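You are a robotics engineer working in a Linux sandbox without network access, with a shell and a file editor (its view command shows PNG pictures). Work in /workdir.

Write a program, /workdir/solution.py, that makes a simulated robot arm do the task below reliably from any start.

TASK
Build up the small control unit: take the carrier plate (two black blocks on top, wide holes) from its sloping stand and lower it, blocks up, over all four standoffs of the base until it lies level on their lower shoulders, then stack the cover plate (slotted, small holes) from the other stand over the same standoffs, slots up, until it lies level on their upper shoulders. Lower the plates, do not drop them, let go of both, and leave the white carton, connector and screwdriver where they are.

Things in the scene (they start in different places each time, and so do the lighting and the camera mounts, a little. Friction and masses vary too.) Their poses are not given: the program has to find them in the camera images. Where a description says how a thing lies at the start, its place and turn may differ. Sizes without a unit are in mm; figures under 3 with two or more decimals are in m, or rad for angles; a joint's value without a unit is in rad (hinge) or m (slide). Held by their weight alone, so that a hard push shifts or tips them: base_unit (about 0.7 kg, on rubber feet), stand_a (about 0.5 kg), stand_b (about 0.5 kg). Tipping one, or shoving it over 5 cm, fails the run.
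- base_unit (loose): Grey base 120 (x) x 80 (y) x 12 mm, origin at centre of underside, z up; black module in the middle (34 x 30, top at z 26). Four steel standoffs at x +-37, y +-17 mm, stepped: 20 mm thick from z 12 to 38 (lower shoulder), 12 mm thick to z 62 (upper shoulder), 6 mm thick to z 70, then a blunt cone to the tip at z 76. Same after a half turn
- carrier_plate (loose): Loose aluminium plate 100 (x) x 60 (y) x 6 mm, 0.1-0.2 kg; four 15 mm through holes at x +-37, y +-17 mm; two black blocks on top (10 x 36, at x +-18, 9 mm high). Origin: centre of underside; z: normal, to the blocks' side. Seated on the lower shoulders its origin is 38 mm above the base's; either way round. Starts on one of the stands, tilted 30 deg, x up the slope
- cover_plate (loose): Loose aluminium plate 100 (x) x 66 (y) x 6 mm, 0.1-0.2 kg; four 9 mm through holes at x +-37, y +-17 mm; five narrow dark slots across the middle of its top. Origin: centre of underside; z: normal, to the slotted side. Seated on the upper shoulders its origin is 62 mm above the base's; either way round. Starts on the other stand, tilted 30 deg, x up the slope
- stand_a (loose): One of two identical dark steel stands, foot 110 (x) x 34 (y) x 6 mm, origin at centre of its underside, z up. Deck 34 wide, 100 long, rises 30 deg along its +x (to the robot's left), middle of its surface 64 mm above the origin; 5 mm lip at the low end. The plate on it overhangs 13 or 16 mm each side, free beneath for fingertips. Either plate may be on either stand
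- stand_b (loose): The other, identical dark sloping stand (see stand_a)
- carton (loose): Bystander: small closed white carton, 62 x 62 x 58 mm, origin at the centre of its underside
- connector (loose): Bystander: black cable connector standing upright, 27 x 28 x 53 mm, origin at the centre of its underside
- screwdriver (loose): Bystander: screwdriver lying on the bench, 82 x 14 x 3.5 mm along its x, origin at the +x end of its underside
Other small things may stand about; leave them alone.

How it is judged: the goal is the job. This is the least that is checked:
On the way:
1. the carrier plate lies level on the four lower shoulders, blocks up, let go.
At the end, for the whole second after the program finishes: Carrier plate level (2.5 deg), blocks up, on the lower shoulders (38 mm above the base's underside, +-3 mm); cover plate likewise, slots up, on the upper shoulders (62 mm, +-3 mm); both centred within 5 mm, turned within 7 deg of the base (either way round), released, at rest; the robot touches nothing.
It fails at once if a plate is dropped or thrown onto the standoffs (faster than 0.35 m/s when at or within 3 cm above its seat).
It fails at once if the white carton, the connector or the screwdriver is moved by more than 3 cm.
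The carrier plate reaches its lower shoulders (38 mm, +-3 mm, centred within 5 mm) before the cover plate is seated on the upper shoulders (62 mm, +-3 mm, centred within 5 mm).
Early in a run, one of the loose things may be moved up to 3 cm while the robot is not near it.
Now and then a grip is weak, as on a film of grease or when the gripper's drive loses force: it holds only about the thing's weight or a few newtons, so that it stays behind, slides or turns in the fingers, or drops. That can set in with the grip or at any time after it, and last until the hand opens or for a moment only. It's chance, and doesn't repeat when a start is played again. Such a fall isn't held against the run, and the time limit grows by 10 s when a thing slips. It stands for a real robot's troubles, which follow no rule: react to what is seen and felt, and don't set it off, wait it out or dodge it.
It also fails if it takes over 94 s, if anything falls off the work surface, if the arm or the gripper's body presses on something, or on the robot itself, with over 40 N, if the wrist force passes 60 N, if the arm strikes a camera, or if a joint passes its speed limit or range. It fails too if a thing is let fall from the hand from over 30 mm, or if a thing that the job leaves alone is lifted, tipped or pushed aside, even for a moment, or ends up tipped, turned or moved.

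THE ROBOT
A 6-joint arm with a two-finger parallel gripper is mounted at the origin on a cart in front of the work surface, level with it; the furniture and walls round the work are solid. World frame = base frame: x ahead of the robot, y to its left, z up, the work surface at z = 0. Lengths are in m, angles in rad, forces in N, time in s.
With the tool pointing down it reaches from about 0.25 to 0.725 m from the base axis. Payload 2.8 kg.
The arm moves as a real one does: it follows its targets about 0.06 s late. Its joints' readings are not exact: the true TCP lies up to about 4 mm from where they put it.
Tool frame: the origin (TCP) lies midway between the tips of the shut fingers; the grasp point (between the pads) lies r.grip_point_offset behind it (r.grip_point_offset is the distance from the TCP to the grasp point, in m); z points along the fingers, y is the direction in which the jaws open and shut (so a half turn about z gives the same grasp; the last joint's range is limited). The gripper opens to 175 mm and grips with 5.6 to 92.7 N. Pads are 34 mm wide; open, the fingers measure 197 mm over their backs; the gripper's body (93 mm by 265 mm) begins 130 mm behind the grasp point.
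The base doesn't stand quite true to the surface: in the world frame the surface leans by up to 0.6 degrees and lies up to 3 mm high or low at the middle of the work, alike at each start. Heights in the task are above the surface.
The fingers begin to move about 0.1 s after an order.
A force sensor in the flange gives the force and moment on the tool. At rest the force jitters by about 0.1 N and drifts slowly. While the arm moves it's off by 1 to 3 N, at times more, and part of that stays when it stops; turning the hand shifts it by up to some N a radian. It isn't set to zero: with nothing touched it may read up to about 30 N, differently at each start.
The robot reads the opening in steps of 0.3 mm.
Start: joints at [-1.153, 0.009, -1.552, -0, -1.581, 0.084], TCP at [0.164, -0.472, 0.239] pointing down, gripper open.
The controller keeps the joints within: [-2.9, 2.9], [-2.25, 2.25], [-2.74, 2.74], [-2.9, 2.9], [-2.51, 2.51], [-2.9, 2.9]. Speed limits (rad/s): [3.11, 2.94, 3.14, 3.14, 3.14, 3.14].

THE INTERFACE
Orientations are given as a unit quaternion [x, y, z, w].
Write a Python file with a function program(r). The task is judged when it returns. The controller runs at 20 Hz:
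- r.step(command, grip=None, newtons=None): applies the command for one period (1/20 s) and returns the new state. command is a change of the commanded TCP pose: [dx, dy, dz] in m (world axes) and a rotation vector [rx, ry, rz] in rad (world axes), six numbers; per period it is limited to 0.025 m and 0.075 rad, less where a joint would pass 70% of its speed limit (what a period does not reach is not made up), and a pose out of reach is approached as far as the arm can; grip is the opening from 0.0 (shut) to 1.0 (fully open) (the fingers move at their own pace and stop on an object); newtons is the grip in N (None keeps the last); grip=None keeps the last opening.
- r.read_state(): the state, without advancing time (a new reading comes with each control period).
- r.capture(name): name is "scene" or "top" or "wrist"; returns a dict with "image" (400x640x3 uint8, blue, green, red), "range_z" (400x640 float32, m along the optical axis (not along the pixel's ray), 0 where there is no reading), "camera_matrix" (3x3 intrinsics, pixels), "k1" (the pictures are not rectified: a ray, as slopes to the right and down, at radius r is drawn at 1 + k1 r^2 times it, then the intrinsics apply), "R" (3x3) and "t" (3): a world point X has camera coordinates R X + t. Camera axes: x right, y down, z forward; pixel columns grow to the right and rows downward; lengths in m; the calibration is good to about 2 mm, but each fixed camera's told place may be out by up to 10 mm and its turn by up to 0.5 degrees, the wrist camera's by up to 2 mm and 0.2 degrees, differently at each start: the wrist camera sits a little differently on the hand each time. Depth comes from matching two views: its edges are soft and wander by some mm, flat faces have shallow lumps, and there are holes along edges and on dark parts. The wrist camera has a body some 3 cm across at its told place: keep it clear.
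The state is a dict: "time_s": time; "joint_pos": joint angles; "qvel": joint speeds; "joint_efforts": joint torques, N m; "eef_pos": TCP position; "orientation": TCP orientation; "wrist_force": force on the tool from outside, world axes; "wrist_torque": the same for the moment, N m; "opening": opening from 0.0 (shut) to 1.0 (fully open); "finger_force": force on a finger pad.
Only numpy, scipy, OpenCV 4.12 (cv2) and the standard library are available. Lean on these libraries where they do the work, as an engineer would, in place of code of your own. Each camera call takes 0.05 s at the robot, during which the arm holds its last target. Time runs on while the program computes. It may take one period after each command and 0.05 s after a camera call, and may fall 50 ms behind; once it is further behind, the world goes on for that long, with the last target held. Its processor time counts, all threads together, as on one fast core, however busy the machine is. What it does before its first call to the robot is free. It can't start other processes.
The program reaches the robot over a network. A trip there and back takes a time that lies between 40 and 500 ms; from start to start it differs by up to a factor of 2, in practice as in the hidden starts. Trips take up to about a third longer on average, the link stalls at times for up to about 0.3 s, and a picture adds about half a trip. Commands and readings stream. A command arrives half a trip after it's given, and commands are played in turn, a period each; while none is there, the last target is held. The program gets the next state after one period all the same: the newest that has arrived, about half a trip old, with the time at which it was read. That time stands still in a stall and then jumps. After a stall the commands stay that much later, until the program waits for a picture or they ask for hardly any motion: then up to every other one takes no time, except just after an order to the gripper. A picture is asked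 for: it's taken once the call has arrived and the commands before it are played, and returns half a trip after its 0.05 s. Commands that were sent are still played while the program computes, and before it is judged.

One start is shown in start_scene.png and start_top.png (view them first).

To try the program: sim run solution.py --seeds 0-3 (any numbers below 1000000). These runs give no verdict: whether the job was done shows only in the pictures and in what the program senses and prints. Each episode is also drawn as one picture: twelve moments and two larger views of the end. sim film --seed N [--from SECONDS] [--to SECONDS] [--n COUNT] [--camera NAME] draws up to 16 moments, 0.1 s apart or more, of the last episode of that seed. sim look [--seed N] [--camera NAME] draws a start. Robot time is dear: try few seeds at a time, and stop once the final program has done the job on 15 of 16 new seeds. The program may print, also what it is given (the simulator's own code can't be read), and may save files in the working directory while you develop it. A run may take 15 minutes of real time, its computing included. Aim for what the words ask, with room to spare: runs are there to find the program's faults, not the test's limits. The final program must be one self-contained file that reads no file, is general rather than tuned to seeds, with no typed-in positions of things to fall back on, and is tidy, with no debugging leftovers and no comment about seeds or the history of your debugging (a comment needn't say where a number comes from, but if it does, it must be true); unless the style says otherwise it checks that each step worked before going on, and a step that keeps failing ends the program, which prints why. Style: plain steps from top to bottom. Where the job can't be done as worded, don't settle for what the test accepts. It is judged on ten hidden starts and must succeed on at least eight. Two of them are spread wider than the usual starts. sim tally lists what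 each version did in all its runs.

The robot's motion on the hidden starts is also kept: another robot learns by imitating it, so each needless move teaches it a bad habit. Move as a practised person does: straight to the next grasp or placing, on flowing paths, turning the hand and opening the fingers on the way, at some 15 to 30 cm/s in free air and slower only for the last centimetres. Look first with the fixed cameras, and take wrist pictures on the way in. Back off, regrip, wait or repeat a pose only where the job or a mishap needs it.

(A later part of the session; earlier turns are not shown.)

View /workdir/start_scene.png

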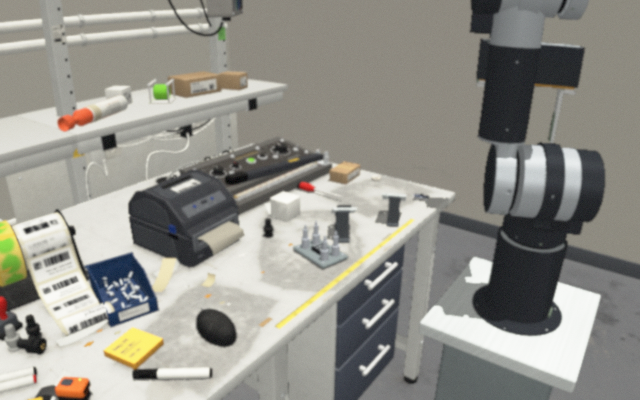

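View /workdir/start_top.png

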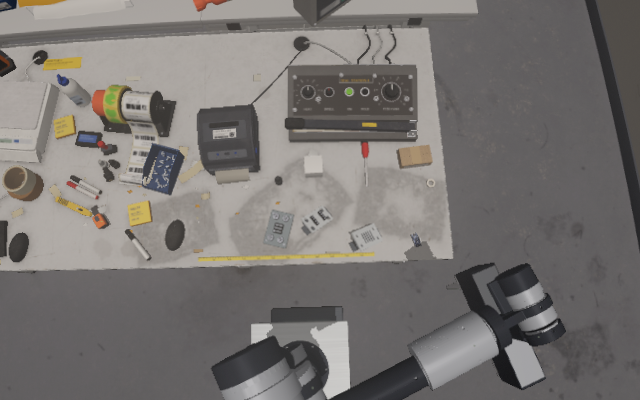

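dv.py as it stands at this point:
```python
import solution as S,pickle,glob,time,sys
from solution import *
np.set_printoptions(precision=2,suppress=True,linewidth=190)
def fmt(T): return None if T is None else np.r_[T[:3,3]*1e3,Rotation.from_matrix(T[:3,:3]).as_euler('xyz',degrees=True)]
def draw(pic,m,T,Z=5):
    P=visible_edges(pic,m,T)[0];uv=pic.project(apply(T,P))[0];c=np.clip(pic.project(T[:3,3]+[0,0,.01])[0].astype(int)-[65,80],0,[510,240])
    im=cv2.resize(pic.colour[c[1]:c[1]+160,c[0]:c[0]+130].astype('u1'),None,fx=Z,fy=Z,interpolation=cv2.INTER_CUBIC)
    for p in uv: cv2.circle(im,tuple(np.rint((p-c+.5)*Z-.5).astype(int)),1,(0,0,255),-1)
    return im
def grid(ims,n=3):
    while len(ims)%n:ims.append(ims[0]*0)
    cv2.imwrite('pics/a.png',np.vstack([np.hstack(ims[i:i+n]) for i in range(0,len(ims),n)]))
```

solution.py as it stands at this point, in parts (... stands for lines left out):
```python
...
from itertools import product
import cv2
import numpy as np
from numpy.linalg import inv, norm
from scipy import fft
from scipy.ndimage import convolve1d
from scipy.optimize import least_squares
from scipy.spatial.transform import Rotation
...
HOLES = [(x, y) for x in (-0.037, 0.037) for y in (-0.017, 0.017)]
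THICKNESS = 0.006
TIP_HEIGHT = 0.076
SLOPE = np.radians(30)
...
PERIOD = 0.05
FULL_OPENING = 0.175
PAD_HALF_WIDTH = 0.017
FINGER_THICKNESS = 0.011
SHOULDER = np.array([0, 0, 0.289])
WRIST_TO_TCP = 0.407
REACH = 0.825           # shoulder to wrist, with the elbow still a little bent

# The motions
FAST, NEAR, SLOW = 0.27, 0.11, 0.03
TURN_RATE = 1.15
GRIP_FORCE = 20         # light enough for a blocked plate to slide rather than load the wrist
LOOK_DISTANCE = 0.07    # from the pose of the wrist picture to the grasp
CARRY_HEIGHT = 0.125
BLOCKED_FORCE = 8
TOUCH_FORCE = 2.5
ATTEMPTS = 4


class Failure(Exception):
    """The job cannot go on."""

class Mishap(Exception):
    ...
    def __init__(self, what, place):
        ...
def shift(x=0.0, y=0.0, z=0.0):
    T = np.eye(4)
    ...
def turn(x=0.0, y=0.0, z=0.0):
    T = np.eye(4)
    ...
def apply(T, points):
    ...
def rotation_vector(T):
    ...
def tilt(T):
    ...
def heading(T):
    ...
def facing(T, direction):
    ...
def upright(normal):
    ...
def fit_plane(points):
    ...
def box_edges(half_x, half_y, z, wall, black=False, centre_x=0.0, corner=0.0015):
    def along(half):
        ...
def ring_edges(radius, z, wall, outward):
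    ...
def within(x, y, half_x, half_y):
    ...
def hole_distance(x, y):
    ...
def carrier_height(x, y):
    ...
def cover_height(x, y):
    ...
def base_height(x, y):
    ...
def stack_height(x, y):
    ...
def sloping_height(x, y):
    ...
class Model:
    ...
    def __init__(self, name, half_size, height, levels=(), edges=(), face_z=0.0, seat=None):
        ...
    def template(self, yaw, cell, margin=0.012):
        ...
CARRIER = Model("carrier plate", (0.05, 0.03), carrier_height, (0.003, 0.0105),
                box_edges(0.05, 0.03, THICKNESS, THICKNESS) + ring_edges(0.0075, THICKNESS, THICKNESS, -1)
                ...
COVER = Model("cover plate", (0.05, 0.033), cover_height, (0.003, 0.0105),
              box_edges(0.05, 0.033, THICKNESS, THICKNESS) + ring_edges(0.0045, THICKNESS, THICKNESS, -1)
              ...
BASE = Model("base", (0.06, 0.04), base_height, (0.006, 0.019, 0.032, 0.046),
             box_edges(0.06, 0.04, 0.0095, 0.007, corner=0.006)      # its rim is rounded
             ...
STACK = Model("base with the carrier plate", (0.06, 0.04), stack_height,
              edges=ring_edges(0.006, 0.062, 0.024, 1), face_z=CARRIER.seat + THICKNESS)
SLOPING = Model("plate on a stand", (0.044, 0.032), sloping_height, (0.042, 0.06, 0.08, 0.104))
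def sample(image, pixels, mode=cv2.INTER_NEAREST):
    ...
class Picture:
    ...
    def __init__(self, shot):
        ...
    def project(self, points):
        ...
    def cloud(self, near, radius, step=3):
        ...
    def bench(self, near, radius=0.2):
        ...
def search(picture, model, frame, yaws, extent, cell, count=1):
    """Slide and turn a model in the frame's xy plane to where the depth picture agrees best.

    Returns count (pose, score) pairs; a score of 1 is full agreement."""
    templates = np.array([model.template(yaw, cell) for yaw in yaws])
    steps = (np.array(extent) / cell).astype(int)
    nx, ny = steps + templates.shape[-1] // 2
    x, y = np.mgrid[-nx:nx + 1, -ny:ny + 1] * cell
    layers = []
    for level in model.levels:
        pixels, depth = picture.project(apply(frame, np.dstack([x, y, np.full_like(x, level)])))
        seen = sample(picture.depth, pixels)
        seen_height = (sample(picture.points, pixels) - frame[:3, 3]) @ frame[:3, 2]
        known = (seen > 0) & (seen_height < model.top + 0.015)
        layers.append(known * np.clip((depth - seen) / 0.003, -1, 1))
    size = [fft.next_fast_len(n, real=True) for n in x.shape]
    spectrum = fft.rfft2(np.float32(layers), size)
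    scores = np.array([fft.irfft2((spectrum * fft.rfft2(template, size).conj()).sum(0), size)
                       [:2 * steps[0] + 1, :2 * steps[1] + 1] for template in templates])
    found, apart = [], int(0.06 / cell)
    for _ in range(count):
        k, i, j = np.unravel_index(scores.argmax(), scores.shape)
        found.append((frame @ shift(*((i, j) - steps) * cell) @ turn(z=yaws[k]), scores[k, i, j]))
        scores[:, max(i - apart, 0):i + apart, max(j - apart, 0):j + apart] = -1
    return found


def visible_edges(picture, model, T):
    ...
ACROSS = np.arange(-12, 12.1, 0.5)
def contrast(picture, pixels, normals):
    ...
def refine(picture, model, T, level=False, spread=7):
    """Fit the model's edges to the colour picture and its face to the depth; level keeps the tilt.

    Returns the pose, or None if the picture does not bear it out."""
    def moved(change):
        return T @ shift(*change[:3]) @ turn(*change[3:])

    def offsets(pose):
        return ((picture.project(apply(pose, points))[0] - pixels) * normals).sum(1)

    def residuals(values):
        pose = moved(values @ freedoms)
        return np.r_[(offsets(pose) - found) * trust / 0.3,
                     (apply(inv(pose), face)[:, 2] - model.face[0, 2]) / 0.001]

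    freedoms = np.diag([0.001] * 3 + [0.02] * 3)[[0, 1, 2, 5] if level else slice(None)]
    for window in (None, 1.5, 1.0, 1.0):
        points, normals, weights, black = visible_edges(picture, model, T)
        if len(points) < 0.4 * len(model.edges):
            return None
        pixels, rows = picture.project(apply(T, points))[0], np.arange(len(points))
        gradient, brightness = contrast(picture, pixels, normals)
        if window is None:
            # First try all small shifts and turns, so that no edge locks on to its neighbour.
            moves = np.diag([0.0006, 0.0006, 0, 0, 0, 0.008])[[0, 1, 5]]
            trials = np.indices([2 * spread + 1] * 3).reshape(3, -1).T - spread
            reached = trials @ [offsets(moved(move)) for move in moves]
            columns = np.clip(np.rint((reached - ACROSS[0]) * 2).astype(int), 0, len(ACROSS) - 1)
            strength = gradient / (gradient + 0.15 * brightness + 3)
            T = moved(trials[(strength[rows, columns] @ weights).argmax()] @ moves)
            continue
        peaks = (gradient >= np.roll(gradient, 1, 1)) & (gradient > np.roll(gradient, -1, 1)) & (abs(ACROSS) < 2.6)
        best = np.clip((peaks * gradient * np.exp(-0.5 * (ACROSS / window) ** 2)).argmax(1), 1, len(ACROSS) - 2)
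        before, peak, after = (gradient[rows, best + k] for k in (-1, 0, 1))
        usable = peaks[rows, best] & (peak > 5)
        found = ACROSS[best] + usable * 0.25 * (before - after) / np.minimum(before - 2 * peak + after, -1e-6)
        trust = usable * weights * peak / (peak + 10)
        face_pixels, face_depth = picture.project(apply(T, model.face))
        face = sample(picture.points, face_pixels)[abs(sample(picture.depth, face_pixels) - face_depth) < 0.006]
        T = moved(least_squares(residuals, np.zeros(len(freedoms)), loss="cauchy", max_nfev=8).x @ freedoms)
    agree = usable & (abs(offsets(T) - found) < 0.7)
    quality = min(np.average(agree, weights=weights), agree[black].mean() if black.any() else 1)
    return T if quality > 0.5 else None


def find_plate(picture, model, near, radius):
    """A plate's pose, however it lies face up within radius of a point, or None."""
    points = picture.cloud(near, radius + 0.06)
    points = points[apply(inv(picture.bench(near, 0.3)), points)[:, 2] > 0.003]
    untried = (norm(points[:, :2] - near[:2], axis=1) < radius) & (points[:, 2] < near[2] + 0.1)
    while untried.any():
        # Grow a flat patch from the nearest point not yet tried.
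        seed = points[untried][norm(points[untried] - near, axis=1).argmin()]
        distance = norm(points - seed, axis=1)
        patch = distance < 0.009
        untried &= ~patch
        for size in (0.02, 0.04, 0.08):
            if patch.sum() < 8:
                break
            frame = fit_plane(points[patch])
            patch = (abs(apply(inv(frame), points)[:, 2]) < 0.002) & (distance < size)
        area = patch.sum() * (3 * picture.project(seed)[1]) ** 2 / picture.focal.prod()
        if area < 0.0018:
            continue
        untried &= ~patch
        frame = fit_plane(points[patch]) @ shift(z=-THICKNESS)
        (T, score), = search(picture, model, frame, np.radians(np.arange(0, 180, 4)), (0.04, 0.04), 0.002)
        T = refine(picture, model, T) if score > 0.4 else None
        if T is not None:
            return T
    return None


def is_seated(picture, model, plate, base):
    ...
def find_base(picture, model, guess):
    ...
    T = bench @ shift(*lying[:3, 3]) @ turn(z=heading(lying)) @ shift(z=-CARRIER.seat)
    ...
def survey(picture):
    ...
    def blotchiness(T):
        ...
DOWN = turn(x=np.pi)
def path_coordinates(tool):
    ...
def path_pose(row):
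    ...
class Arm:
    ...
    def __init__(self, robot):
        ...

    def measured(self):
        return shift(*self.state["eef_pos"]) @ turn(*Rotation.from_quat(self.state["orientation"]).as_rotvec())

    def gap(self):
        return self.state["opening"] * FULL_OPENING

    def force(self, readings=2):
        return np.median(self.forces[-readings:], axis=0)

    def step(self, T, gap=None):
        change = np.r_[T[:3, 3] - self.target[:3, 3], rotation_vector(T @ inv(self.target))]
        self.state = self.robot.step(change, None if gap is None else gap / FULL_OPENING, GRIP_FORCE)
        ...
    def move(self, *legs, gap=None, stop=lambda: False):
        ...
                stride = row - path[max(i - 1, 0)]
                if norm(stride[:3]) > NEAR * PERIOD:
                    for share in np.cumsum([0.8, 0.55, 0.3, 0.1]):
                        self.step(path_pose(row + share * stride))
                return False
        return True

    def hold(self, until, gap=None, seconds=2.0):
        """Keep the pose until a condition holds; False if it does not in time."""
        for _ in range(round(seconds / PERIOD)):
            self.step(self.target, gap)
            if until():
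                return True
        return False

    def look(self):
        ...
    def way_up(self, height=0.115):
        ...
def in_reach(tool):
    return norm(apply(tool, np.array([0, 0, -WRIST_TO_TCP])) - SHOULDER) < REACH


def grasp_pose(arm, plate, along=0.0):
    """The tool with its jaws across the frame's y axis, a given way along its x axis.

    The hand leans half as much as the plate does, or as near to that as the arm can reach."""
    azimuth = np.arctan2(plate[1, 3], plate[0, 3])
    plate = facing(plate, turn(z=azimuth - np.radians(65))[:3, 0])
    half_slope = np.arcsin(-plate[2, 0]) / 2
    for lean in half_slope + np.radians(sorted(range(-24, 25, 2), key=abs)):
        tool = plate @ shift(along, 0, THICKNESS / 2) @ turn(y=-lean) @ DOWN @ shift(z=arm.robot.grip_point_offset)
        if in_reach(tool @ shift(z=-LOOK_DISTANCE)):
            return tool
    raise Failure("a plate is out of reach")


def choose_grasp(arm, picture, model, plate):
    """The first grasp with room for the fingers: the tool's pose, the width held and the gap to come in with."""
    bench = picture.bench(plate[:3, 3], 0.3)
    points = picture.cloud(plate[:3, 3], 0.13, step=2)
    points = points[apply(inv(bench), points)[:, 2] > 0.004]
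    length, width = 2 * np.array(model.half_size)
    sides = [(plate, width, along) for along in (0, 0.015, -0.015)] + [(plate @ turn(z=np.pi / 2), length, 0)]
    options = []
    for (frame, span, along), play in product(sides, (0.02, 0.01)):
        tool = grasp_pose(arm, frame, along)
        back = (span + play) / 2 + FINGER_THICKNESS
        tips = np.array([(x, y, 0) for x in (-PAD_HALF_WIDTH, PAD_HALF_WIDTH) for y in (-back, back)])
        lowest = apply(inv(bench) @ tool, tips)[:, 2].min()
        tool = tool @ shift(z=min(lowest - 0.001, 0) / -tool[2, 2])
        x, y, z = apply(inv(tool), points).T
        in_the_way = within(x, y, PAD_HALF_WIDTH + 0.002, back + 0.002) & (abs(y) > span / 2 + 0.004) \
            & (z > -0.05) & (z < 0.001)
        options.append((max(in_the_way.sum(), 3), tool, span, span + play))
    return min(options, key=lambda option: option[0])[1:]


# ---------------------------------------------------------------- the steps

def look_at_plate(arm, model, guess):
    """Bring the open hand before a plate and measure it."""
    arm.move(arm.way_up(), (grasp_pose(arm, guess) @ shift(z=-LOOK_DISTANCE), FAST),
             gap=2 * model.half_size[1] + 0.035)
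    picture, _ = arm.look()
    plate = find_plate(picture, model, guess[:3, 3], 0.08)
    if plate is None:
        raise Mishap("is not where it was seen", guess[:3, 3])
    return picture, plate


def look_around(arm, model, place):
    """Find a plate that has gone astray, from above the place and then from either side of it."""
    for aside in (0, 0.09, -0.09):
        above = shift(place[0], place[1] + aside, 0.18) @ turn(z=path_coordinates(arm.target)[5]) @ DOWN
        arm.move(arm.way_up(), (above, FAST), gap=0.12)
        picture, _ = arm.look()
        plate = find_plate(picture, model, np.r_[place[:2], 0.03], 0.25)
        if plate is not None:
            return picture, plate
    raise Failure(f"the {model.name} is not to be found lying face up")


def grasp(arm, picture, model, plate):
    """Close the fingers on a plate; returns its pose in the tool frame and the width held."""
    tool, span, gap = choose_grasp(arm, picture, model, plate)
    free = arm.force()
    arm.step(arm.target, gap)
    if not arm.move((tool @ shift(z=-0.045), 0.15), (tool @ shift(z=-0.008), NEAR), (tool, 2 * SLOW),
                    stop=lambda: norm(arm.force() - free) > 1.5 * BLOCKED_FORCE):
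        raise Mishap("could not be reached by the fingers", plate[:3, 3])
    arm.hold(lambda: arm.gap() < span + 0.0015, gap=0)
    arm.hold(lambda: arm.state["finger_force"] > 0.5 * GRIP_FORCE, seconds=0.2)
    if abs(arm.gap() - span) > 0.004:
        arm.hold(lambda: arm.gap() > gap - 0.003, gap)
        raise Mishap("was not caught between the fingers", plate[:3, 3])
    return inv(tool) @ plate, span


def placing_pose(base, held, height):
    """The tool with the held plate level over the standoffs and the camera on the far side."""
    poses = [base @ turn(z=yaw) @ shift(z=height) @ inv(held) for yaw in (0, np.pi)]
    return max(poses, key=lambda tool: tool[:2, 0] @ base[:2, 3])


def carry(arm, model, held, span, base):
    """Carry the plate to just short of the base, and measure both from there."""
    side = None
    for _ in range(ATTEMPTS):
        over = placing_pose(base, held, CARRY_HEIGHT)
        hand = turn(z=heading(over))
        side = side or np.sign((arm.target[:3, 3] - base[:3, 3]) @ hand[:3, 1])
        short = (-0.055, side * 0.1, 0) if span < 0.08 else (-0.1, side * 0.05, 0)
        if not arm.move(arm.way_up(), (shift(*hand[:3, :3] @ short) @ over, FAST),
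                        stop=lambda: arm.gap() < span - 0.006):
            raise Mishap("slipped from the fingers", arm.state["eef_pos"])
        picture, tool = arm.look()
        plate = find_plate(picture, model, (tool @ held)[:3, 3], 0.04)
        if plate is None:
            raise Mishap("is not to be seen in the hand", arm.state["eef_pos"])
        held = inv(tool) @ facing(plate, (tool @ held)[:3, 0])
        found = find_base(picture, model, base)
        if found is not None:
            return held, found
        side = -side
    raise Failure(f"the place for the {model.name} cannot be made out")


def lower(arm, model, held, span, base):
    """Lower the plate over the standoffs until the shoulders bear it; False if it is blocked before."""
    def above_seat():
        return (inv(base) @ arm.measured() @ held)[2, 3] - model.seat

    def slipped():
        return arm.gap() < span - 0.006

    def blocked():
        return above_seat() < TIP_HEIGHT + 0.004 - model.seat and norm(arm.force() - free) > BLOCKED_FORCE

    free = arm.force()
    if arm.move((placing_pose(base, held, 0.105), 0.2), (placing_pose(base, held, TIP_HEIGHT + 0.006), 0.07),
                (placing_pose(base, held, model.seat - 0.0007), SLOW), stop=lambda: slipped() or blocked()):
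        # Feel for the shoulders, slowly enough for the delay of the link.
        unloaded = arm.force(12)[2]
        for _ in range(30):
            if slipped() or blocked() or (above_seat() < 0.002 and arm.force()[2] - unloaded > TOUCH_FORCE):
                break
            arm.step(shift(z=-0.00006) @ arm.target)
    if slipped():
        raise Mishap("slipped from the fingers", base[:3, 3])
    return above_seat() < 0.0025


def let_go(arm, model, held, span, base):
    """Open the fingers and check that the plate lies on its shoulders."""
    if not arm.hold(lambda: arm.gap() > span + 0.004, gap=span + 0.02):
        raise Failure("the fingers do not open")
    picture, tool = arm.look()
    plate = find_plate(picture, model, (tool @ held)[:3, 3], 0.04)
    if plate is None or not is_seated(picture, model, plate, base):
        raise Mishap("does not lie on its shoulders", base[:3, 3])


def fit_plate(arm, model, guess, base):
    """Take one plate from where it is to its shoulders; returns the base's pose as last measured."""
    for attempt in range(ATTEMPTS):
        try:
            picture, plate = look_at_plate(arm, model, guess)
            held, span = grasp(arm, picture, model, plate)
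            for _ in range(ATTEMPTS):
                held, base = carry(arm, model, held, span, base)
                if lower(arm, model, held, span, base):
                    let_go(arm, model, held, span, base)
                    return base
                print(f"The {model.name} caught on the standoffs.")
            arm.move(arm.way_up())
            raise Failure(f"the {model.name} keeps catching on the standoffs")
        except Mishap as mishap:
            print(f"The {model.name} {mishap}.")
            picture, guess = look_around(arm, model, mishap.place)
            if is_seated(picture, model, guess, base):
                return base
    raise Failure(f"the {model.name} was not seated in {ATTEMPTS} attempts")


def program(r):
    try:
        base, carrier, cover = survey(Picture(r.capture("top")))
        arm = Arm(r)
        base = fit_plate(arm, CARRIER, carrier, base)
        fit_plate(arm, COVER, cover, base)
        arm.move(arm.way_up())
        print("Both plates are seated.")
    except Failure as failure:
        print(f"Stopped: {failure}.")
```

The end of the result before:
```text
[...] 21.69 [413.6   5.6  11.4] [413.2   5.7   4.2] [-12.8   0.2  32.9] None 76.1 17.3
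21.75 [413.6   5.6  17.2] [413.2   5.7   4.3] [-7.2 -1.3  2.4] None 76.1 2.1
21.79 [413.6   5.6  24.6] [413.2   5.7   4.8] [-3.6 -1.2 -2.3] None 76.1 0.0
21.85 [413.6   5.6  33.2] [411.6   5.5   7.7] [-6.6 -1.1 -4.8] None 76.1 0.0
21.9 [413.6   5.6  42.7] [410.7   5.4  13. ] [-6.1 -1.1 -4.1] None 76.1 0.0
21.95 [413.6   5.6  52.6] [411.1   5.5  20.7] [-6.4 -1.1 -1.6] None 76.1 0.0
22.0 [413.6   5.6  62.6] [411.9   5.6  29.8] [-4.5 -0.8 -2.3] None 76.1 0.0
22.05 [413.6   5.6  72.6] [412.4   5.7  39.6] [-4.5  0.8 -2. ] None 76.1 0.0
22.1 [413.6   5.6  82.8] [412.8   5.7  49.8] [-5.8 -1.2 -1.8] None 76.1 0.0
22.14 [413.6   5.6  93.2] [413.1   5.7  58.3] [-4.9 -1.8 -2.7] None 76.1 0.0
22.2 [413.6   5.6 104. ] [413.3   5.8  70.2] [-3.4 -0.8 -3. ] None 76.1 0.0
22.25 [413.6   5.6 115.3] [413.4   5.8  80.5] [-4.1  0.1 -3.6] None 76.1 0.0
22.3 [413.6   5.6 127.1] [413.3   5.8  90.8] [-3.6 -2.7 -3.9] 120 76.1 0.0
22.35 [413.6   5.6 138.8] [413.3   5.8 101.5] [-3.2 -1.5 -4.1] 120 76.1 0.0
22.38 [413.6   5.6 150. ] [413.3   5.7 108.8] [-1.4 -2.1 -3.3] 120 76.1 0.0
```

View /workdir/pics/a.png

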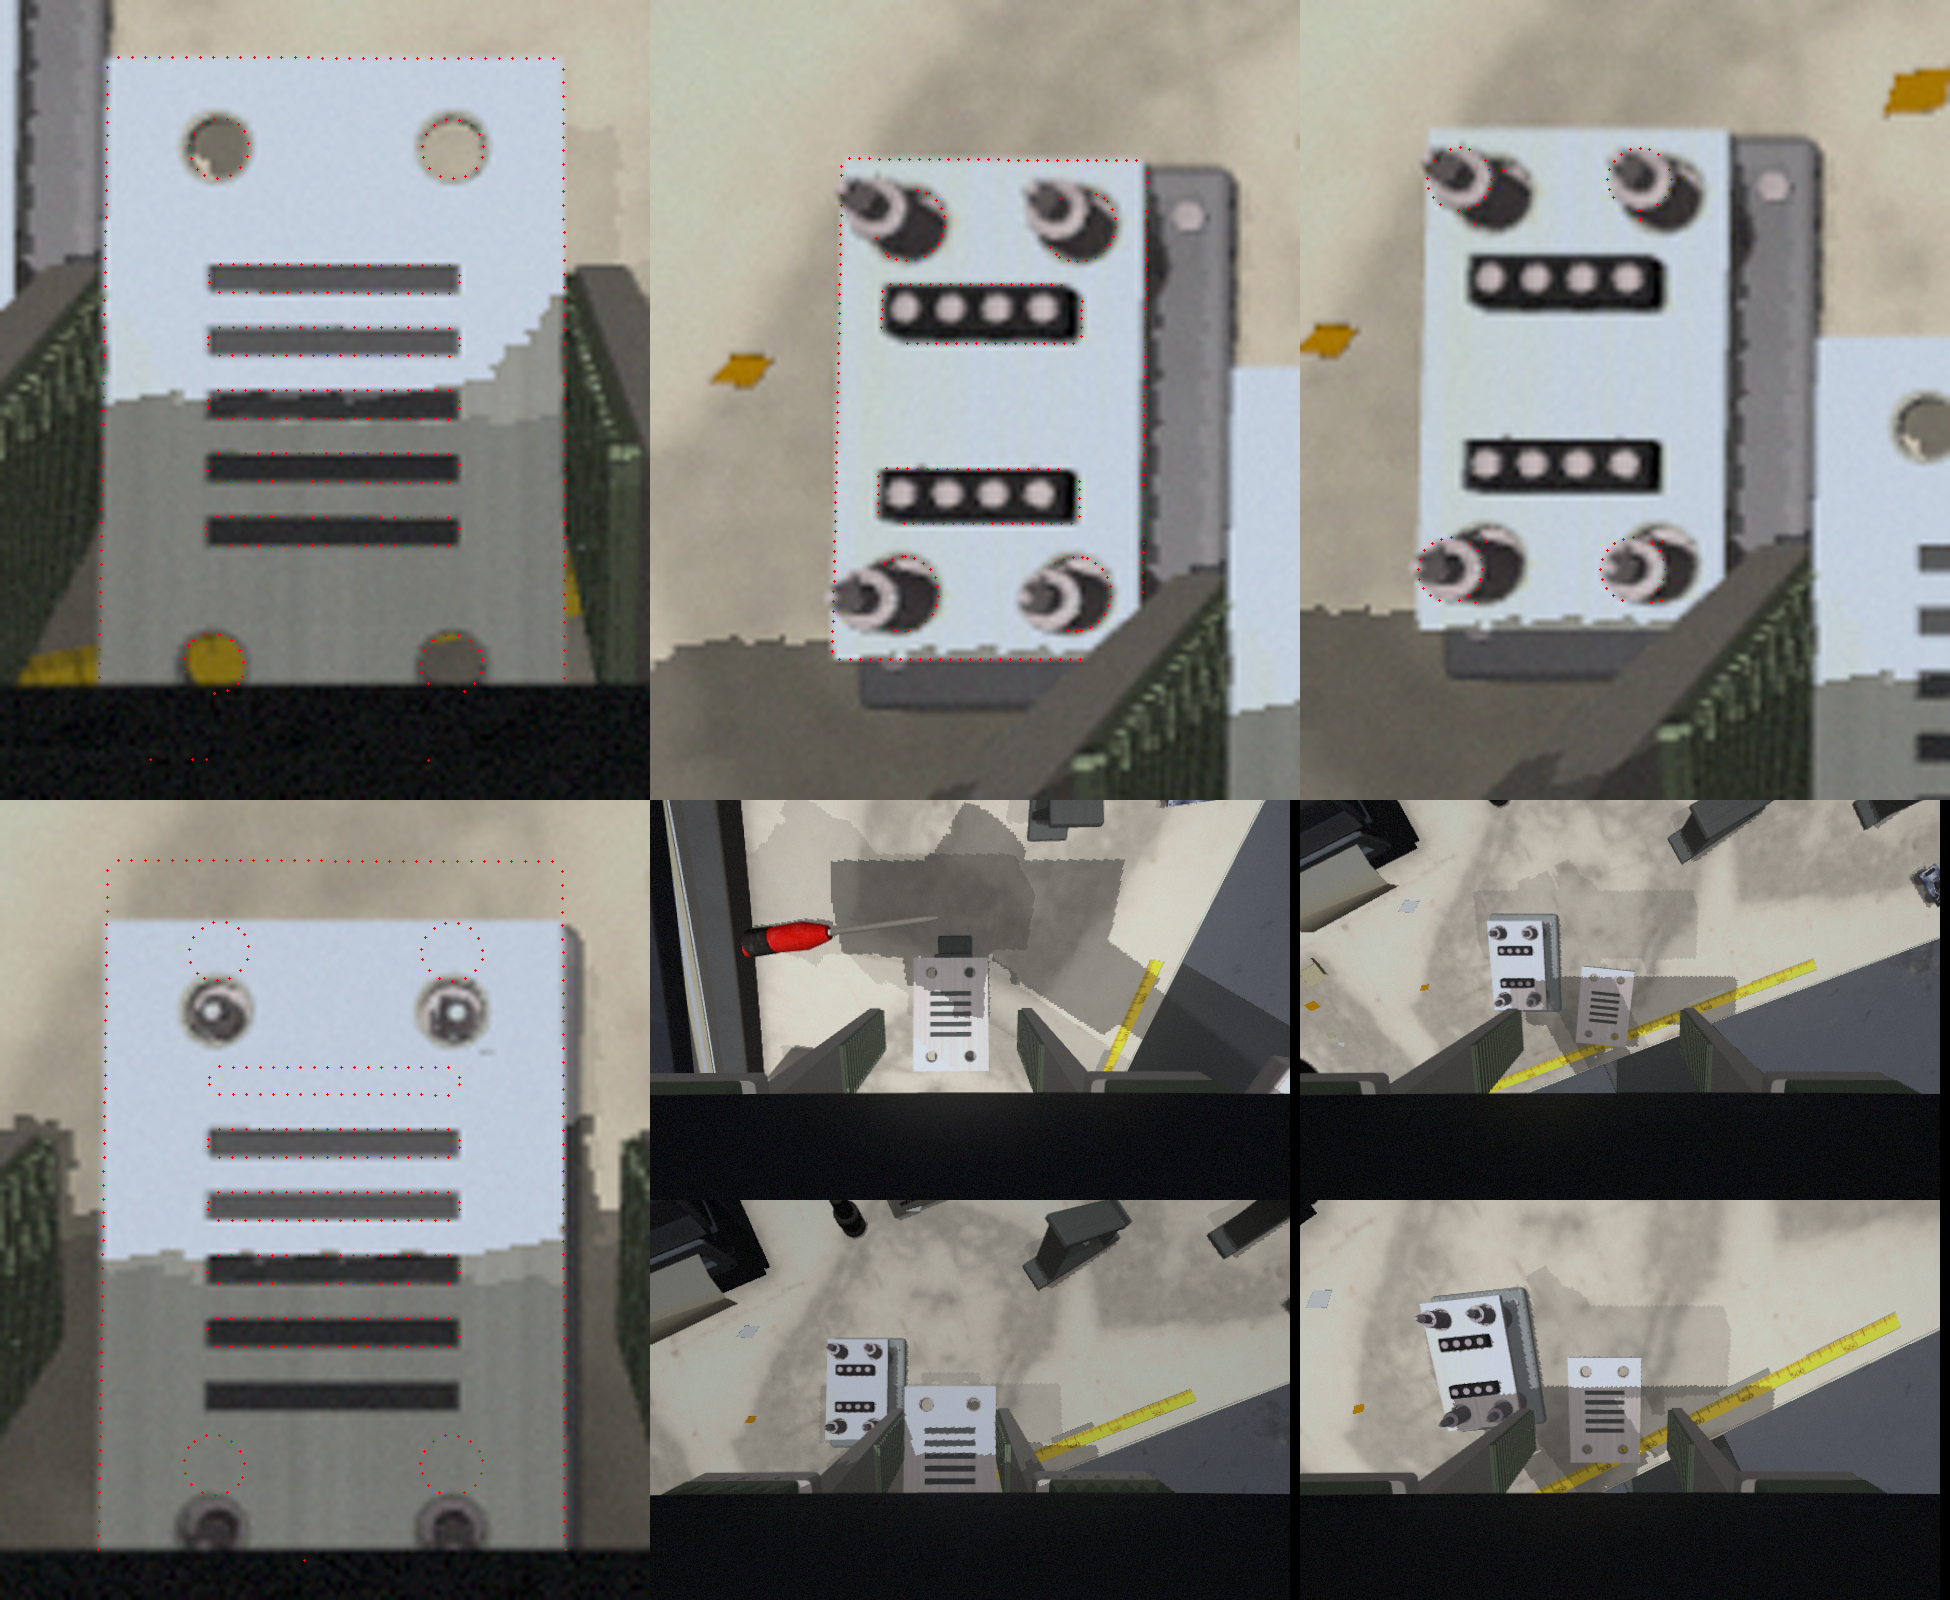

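```bash
cd /workdir; python3 - <<'E'
s=open('solution.py').read()
def rep(a,b):
    global s
    assert s.count(a)==1,a
    s=s.replace(a,b)
def between(a,b,new):
    global s
    i=s.index(a);j=s.index(b,i) if b else len(s)
    s=s[:i]+new+s[j:]
between("    size = [fft.next_fast_len","    found, apart",'''    size = [fft.next_fast_len(n, real=True) for n in x.shape]

    def correlate(images, kernels):
        spectrum = fft.rfft2(np.float32(images), size)
        return np.array([fft.irfft2((spectrum * fft.rfft2(kernel, size).conj()).sum(0), size)
                         [:2 * steps[0] + 1, :2 * steps[1] + 1] for kernel in kernels])

    # Scored on the share in view, so that a partly hidden part is not drawn out into the open.
    scores = correlate(layers, templates) / np.maximum(correlate(np.abs(layers), abs(templates)), 0.6)
''')
rep("if score > 0.4 else","if score > 0.55 else")
rep('''    def hold(self, until''','''    def feel_down(self, distance, speed, stop):
        """Creep down, slowly enough for the delay of the link, until stop(); False if it never comes."""
        for _ in range(round(distance / speed / PERIOD)):
            if stop():
                return True
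            self.step(shift(z=-speed * PERIOD) @ self.target)
        return False

    def hold(self, until''')
rep('''    def force(self''','''    def holds_something(self):
        return self.gap() > THICKNESS / 2 and self.state["finger_force"] > 1

    def force(self''')
rep('''    The hand leans half as much as the plate does, or as near to that as the arm can reach."""''','''    The hand leans half as much as the plate does, or as near to that as the arm can reach; else None."""''')
rep('''    raise Failure("a plate is out of reach")
''','''    return None
''')
between("def choose_grasp","def look_around",'''def choose_grasp(arm, picture, model, plate):
    """The first grasp with room for the fingers.

    Returns the tool's pose, the width held, the gap to come in with and whether to feel for the bench."""
    bench = picture.bench(plate[:3, 3], 0.3)
    points = picture.cloud(plate[:3, 3], 0.13, step=2)
    points = points[apply(inv(bench), points)[:, 2] > 0.004]
    length, width = 2 * np.array(model.half_size)
    sides = [(plate, width, along) for along in (0, 0.015, -0.015)] + [(plate @ turn(z=np.pi / 2), length, 0)]
    options = []
    for (frame, span, along), play in product(sides, (0.02, 0.012)):
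        tool = grasp_pose(arm, frame, along)
        if tool is None:
            continue
        back = (span + play) / 2 + FINGER_THICKNESS
        tips = np.array([(x, y, 0) for x in (-PAD_HALF_WIDTH, PAD_HALF_WIDTH) for y in (-back, back)])
        too_low = max(BENCH_CLEARANCE - apply(inv(bench) @ tool, tips)[:, 2].min(), 0)
        x, y, z = apply(inv(shift(z=max(too_low - BENCH_CLEARANCE, 0)) @ tool), points).T
        in_the_way = (within(x, y, PAD_HALF_WIDTH + 0.002, back + 0.002) & (abs(y) > span / 2 + 0.004)
                      & (z > -0.05) & (z < 0.001))
        options.append((max(in_the_way.sum(), 3), shift(z=too_low) @ tool, span, span + play, too_low > 0.002))
    if not options:
        raise Failure(f"the {model.name} is out of reach")
    return min(options, key=lambda option: option[0])[1:]


def placing_pose(base, held, height):
    """The tool with the held plate level over the standoffs and the camera on the far side."""
    poses = [base @ turn(z=yaw) @ shift(z=height) @ inv(held) for yaw in (0, np.pi)]
    return max(poses, key=lambda tool: tool[:2, 0] @ base[:2, 3])


def clear_place(picture, near):
    """A point with bare bench all round it, close to the given one and within reach."""
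    bench, cell, radius = picture.bench(near, 0.3), 0.008, 0.28
    x, y, z = apply(inv(bench), picture.cloud(near, radius, step=2)).T
    bins = [np.arange(-radius, radius, cell)] * 2
    bare, all_points = (np.histogram2d(x, y, bins, weights=w)[0] for w in (1.0 * (abs(z) < 0.003), None))
    room = cv2.distanceTransform(np.uint8(bare > 0.6 * all_points), cv2.DIST_L2, 3) * cell
    places = apply(bench, np.dstack([*(np.indices(room.shape) + 0.5) * cell - radius, 0 * room]))
    merit = np.minimum(room, 0.08) - 0.05 * norm(places - near, axis=2)
    merit[abs(norm(places, axis=2) - 0.52) > 0.17] = -1
    return places.reshape(-1, 3)[merit.argmax()]


# ---------------------------------------------------------------- the steps

def look_at_plate(arm, model, guess):
    """Bring the open hand before a plate and measure it."""
    tool = grasp_pose(arm, guess)
    if tool is None:
        raise Failure(f"the {model.name} is out of reach")
    arm.move(arm.way_up(), (tool @ shift(z=-LOOK_DISTANCE), FAST), gap=2 * model.half_size[1] + 0.035)
    picture, _ = arm.look()
    plate = find_plate(picture, model, guess[:3, 3], 0.08)
    if plate is None:
        raise Mishap("is not where it was seen", guess[:3, 3])
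    return picture, plate


''')
between("def grasp(arm",None,'''def grasp(arm, picture, model, plate):
    """Close the fingers on a plate; returns its pose in the tool frame and the width held."""
    tool, span, gap, on_bench = choose_grasp(arm, picture, model, plate)
    free = arm.force()
    arm.step(arm.target, gap)
    if not arm.move((tool @ shift(z=-0.045), 0.15), (tool @ shift(z=-0.008), NEAR), (tool, 2 * SLOW),
                    stop=lambda: norm(arm.force() - free) > 1.5 * BLOCKED_FORCE):
        raise Mishap("could not be reached by the fingers", plate[:3, 3])
    if on_bench:
        free = arm.force(8)
        if arm.feel_down(2 * BENCH_CLEARANCE, 0.002, lambda: arm.force()[2] - free[2] > 1.5 * TOUCH_FORCE):
            arm.step(shift(z=arm.measured()[2, 3] - arm.target[2, 3]) @ arm.target)
    arm.hold(lambda: arm.gap() < span + 0.0015, gap=0)
    arm.hold(lambda: arm.state["finger_force"] > 0.5 * GRIP_FORCE, seconds=0.2)
    if abs(arm.gap() - span) > 0.004:
        arm.hold(lambda: arm.gap() > gap - 0.003, gap)
        raise Mishap("was not caught between the fingers", plate[:3, 3])
    return inv(arm.target) @ plate, span


def set_down(arm, picture):
    """Lay a badly held plate on bare bench, which turns it level, and let go; returns the place."""
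    place = clear_place(picture, arm.target[:3, 3] * (1, 1, 0))
    tool = shift(*place) @ turn(z=path_coordinates(arm.target)[5]) @ DOWN
    free = arm.force()
    arm.move((shift(z=CARRY_HEIGHT + 0.02) @ tool, FAST), (shift(z=0.06) @ tool, NEAR),
             (shift(z=BENCH_CLEARANCE) @ tool, SLOW), stop=lambda: norm(arm.force() - free) > 3 * BLOCKED_FORCE)
    gap = arm.gap() + 0.02
    arm.hold(lambda: arm.gap() > gap - 0.005, gap)
    return place


def carry(arm, model, held, span, base):
    """Carry the plate to just short of the base, and measure both from there."""
    side = None
    for _ in range(ATTEMPTS):
        over = placing_pose(base, held, CARRY_HEIGHT)
        hand = turn(z=heading(over))
        side = side or np.sign((arm.target[:3, 3] - base[:3, 3]) @ hand[:3, 1]) or -1
        short = (-0.04, side * 0.112, 0) if span < 0.08 else (-0.09, side * 0.07, 0)
        if not arm.move(arm.way_up(), (shift(*hand[:3, :3] @ short) @ over, FAST),
                        stop=lambda: arm.gap() < span - 0.006):
            arm.hold(lambda: arm.gap() < THICKNESS / 2, seconds=0.6)
            if not arm.holds_something():
                raise Mishap("slipped from the fingers", arm.state["eef_pos"])
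            raise Mishap("turned over in the fingers", set_down(arm, arm.look()[0]))
        picture, tool = arm.look()
        expected = tool @ held
        plate = find_plate(picture, model, expected[:3, 3], 0.04)
        if arm.gap() < span - 0.006:
            arm.hold(lambda: arm.gap() < THICKNESS / 2, seconds=0.6)
            if not arm.holds_something():
                raise Mishap("slipped from the fingers", arm.state["eef_pos"])
        if plate is not None:
            held = inv(tool) @ facing(plate, expected[:3, 0])
        if plate is None or tilt(held @ DOWN) > MOST_LEAN or not in_reach(placing_pose(base, held, 0.105)):
            raise Mishap("sits badly in the fingers", set_down(arm, picture))
        found = find_base(picture, model, base)
        if found is not None:
            return held, found
        side = -side
    raise Failure(f"the place for the {model.name} cannot be made out")


def lies_seated(arm, model, held, base):
    """Whether a wrist picture shows the plate between the fingers lying on its shoulders."""
    picture, tool = arm.look()
    plate = find_plate(picture, model, (tool @ held)[:3, 3], 0.04)
    return plate is not None and is_seated(picture, model, plate, base)


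def lower(arm, model, held, span, base):
    """Lower the plate over the standoffs until the shoulders bear it; False if it catches before."""
    def above_seat():
        return (inv(base) @ arm.measured() @ held)[2, 3] - model.seat

    def slipped():
        return arm.gap() < span - 0.006

    def blocked():
        return above_seat() < TIP_HEIGHT + 0.004 - model.seat and norm(arm.force() - free) > BLOCKED_FORCE

    def landed():
        return above_seat() < 0.002 and arm.force()[2] - unloaded > TOUCH_FORCE

    free = arm.force()
    arrived = arm.move((placing_pose(base, held, 0.105), 0.2), (placing_pose(base, held, TIP_HEIGHT + 0.006), 0.07),
                       (placing_pose(base, held, model.seat - 0.0007), SLOW), stop=lambda: slipped() or blocked())
    unloaded = arm.force(12)[2]
    if arrived:
        arm.feel_down(0.0018, 0.0012, lambda: slipped() or blocked() or landed())
    if slipped():
        raise Mishap("slipped from the fingers", base[:3, 3])
    # A weak grip passes on no force, so a landing that is not felt has to be seen.
    return landed() or (not blocked() and lies_seated(arm, model, held, base))


def let_go(arm, model, held, span, base):
    """Open the fingers and check that the plate lies on its shoulders."""
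    if not arm.hold(lambda: arm.gap() > span + 0.004, gap=span + 0.02):
        raise Failure("the fingers do not open")
    if not lies_seated(arm, model, held, base):
        raise Mishap("does not lie on its shoulders", base[:3, 3])


def place(arm, model, held, span, base):
    """Bring the held plate to its shoulders and let go; returns the base's pose as measured."""
    for _ in range(ATTEMPTS):
        held, base = carry(arm, model, held, span, base)
        if lower(arm, model, held, span, base):
            let_go(arm, model, held, span, base)
            return base
        print(f"The {model.name} caught on the standoffs.")
    arm.move(arm.way_up())
    raise Failure(f"the {model.name} keeps catching on the standoffs")


def fit_plate(arm, model, guess, base):
    """Take one plate from where it is to its shoulders; returns the base's pose as last measured."""
    for attempt in range(ATTEMPTS):
        try:
            picture, plate = look_at_plate(arm, model, guess)
            if model is CARRIER and attempt == 0:
                # The top camera is out by much the same for the base as for this plate.
                base = shift(*np.clip(plate[:3, 3] - guess[:3, 3], -0.02, 0.02)) @ base
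            held, span = grasp(arm, picture, model, plate)
            return place(arm, model, held, span, base)
        except Mishap as mishap:
            print(f"The {model.name} {mishap}.")
            picture, guess = look_around(arm, model, mishap.place)
            if is_seated(picture, model, guess, base):
                return base
    raise Failure(f"the {model.name} was not seated in {ATTEMPTS} attempts")


def program(r):
    try:
        base, carrier, cover = survey(Picture(r.capture("top")))
        arm = Arm(r)
        base = fit_plate(arm, CARRIER, carrier, base)
        fit_plate(arm, COVER, cover, base)
        arm.move(arm.way_up())
        print("Both plates are seated.")
    except Failure as failure:
        print(f"Stopped: {failure}.")
''')
rep("BLOCKED_FORCE = 8\n","BENCH_CLEARANCE = 0.005  # of the fingertips, closer than which they go by feel\nMOST_LEAN = np.radians(42)\nBLOCKED_FORCE = 8\n")
open('solution.py','w').write(s)
E
cat > replay.py <<'E'
from dv import *
src=open('solution.py').read().replace("    return T if quality > 0.5","    Q.append(round(float(quality),2))\n    return T if quality > 0.5").replace("    return found\n","    Q.append('s'+'/'.join('%.2f'%f[1] for f in found))\n    return found\n");Q=[];exec(src)
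for f in (sorted(glob.glob('d/r*.pkl')) if len(sys.argv)<2 else ['d/r%s.pkl'%t for t in sys.argv[1:]]):
    pics,log,calls=pickle.load(open(f,'rb'));Q.clear();survey(Picture(pics[0]));print(f,Q)
    for n,i,name,a,o in calls:
        Q.clear();m=CARRIER if name=='carrier plate' or (n=='find_base' and name=='base') else COVER
        t=time.time();T=globals()[n](Picture(pics[i]),m,*a)
        print('  ',i,n,name[:7],None if T is None else 'NEW' if o is None else ((T[:3,3]-o[:3,3])*1e3).round(1),Q,round(time.time()-t,2))
E
python3 replay.py
```

```bash
cd /workdir; cat > trk.py <<'E'
from dv import *
def M(s): return shift(*s['eef_pos'])@turn(*Rotation.from_quat(s['orientation']).as_rotvec())
for f in (sorted(glob.glob('d/r*.pkl')) if len(sys.argv)<2 else ['d/r%s.pkl'%t for t in sys.argv[1:]]):
    pics,log,calls=pickle.load(open(f,'rb'));mount=Picture(pics[1]).view@M(pics[1]['s'])
    for n,i,name,a,B in calls:
        if n!='find_base' or B is None or i+1>=len(pics):continue
        P=[c for c in calls if c[1]==i][0][-1];held=inv(Picture(pics[i]).camera@mount)@P
        tr=np.array([(M(l[2])@held)[:3,3]-B[:3,3] for l in log[pics[i]['i']:pics[i+1]['i']]])*1e3
        F=np.array([l[2]['wrist_force'] for l in log[pics[i]['i']:pics[i+1]['i']]]);F-=F[0]
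        k=(tr[:,2]<(64 if B is not None and 'cov' not in name and 'with' not in name else 72)).argmax()
        nx=[c for c in calls if c[1]==i+1];E=nx[0][-1] if nx else None
        print(f[2:-4].ljust(7),name[:7],'held',fmt(DOWN@held)[[0,1,2,4]],'entry',tr[k,:2],'end',tr[-1],'seen',None if E is None else (E[:3,3]-B[:3,3])*1e3,'Fz',F[:,2].max().round(1),'Fxy',norm(F[k:,:2],axis=1).max().round(1))
E
python3 trk.py
```

```text
d/r12152.pkl ['s0.76', 's0.86/0.80']
   2 find_plate carrier [0. 0. 0.] ['s0.95', 0.93] 0.6
   3 find_plate carrier [0. 0. 0.] ['s0.87', 0.83] 0.26
   3 find_base carrier [0. 0. 0.] ['s0.91', 0.81] 0.3
   4 find_plate carrier [0. 0. 0.] ['s0.86', 0.82] 0.25
   5 find_plate cover p [0. 0. 0.] ['s0.96', 0.96] 0.27
   6 find_plate cover p NEW ['s0.84', 0.9] 0.24
   7 find_plate cover p [0. 0. 0.] ['s0.97', 0.95] 0.28
   8 find_plate cover p [0. 0. 0.] ['s0.98', 0.93] 0.25
   9 find_plate cover p [0. 0. 0.] ['s0.98', 0.95] 0.27
   10 find_plate cover p [0. 0. 0.] ['s0.98', 0.93] 0.25
   11 find_plate cover p [0. 0. 0.] ['s0.98', 0.97] 0.27
   12 find_plate cover p [0. 0. 0.] ['s0.98', 0.94] 0.27
   13 find_plate cover p [0. 0. 0.] ['s0.98', 0.96] 0.24
d/r1822.pkl ['s0.76', 's0.86/0.80']
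   2 find_plate carrier [-0. -0.  0.] ['s0.91', 0.96] 0.24
   3 find_plate carrier [0. 0. 0.] ['s0.89', 0.84] 0.3
   3 find_base carrier [0. 0. 0.] ['s0.91', 0.86] 0.4
   4 find_plate carrier [0. 0. 0.] ['s0.83', 0.81] 0.27
   5 find_plate cover p [0. 0. 0.] ['s0.96', 0.96] 0.27
   6 find_plate cover p [0. 0. 0.] ['s0.91', 0.95] 0.26
   6 find_plate carrier [-0. -0.  0.] ['s0.86', 0.88] 0.19
   6 find_base cover p [-0.  0. -0.] ['s0.86', 0.88, 0.66] 0.28
   7 find_plate cover p [0. 0. 0.] ['s0.91', 0.9] 0.21
d/r21860.pkl ['s0.69', 's0.86/0.82']
   2 find_plate carrier [0. 0. 0.] ['s0.94', 0.92] 1.9
   3 find_plate carrier [0. 0. 0.] ['s0.87', 0.77] 0.4
   3 find_base carrier [0. 0. 0.] ['s0.66', 0.86] 0.46
   4 find_plate carrier [0. 0. 0.] ['s0.61', 0.79] 0.15
   5 find_plate cover p [0. 0. 0.] ['s0.96', 0.95] 0.79
   6 find_plate cover p [-0.  0.  0.] ['s0.90', 0.89] 0.22
   6 find_plate carrier [0. 0. 0.] ['s0.66', 0.88] 0.2
   6 find_base cover p [0. 0. 0.] ['s0.66', 0.88, 0.69] 0.28
   7 find_plate cover p [0. 0. 0.] ['s0.81', 0.88] 0.27
d/r22286.pkl ['s0.71', 's0.84/0.76']
   2 find_plate carrier [0. 0. 0.] ['s0.95', 0.92] 0.24
   3 find_plate carrier [0. 0. 0.] ['s0.86', 0.82] 0.71
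   3 find_base carrier [0. 0. 0.] ['s0.90', 0.84] 0.68
   4 find_plate carrier [0. 0. 0.] ['s0.87', 0.89] 0.15
   5 find_plate cover p [0. 0. 0.] ['s0.96', 0.96] 0.7
   6 find_plate cover p [0. 0. 0.] ['s0.91', 0.92] 0.39
   6 find_plate carrier [0. 0. 0.] ['s0.86', 0.88] 0.21
   6 find_base cover p [0. 0. 0.] ['s0.86', 0.88, 0.79] 0.28
   7 find_plate cover p [-8.8  1.7  0. ] ['s0.92', 0.93] 0.2
d/r26346.pkl ['s0.76', 's0.83/0.78']
   2 find_plate carrier [0. 0. 0.] ['s0.94', 0.95] 0.24
d/r37607.pkl ['s0.73', 's0.84/0.77']
   2 find_plate carrier [0. 0. 0.] ['s0.95', 0.9] 0.22
   3 find_plate carrier [0. 0. 0.] ['s0.87', 0.83] 0.21
   3 find_base carrier [0. 0. 0.] ['s0.92', 0.83] 0.53
   4 find_plate carrier [0. 0. 0.] ['s0.83', 0.81] 0.24
   5 find_plate cover p [0. 0. 0.] ['s0.96', 0.96] 0.29
   6 find_plate cover p [0. 0. 0.] ['s0.91', 0.88] 0.26
   6 find_plate carrier [0. 0. 0.] ['s0.87', 0.87] 0.23
   6 find_base cover p [0. 0. 0.] ['s0.87', 0.87, 0.6] 0.35
   7 find_plate cover p [ 0. -0. -0.] ['s0.90', 0.93] 0.27
d/r53084.pkl ['s0.73', 's0.83/0.77']
   2 find_plate carrier [0. 0. 0.] ['s0.95', 0.96] 0.22
   3 find_plate carrier [ 0. -0. -0.] ['s0.90', 0.82] 0.27
   3 find_base base [0.5 0.4 0.1] ['s0.94', 0.75] 0.31
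   4 find_plate carrier [-0.  0.  0.] ['s0.85', 0.81] 0.21
   5 find_plate cover p [-0. -0.  0.] ['s0.96', 0.97] 0.31
   6 find_plate cover p [-0.  0. -0.] ['s0.91', 0.92] 0.22
   6 find_base base wi [ 0.1 -0.7  1.4] ['s0.87', 0.9, 0.69] 0.32
   7 find_plate cover p [-0. -0. -0.] ['s0.92', 0.93] 0.21
```

```text
r12152  carrier held [ -1.04  -0.21   7.63 -15.24] entry [ 0.44 -0.61] end [ 0.36 -0.53 37.35] seen [ 0.47 -0.31 38.09] Fz 3.8 Fxy 2.1
r1822   carrier held [ -1.04  -0.6    7.63 -15.41] entry [ 0.36 -0.65] end [ 0.45 -0.44 37.89] seen [ 0.68 -0.25 38.15] Fz 3.3 Fxy 1.2
r1822   cover p held [ -1.01  -0.61   7.93 -15.  ] entry [ 0.63 -0.56] end [ 0.74 -0.47 62.1 ] seen [ 0.7  -0.49 62.23] Fz 3.9 Fxy 1.3
r21860  carrier held [-1.18  1.17  7.6  14.63] entry [ 0.57 -0.91] end [ 0.32 -0.49 37.09] seen [ 0.49 -0.4  37.72] Fz 5.3 Fxy 1.2
r21860  cover p held [-1.1   1.21  7.77 15.07] entry [ 0.69 -0.55] end [ 0.63 -0.64 61.36] seen [ 0.79 -0.59 61.8 ] Fz 5.6 Fxy 1.0
r22286  carrier held [  0.21  -0.7    6.38 -15.38] entry [ 0.36 -0.58] end [ 0.32 -0.49 37.43] seen [ 0.77 -0.22 38.25] Fz 10.3 Fxy 2.6
r22286  cover p held [ -0.87  -0.68   8.21 -14.89] entry [ 0.6  -0.61] end [ 0.56 -0.55 62.  ] seen [ 9.37 -2.29 62.12] Fz 3.8 Fxy 0.8
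r37607  carrier held [ -0.77  -0.84   7.75 -14.91] entry [ 0.38 -0.65] end [ 0.53 -0.54 37.31] seen [ 0.71 -0.27 37.66] Fz 6.4 Fxy 2.0
r37607  cover p held [ -0.96  -0.83   7.47 -15.13] entry [ 0.68 -0.73] end [ 0.62 -0.68 61.09] seen [ 0.75 -0.61 61.62] Fz 6.5 Fxy 2.4
r53084  base held [ -0.39  -0.59   4.47 -15.9 ] entry [ 0.36 -0.68] end [ 0.32 -0.56 37.7 ] seen [ 0.18 -0.47 37.6 ] Fz 1.7 Fxy 1.8
r53084  base wi held [ -0.69  -0.62   7.95 -15.11] entry [ 0.48 -0.71] end [ 0.76 -0.84 62.1 ] seen [ 1.19 -0.74 62.82] Fz 8.7 Fxy 1.6
```

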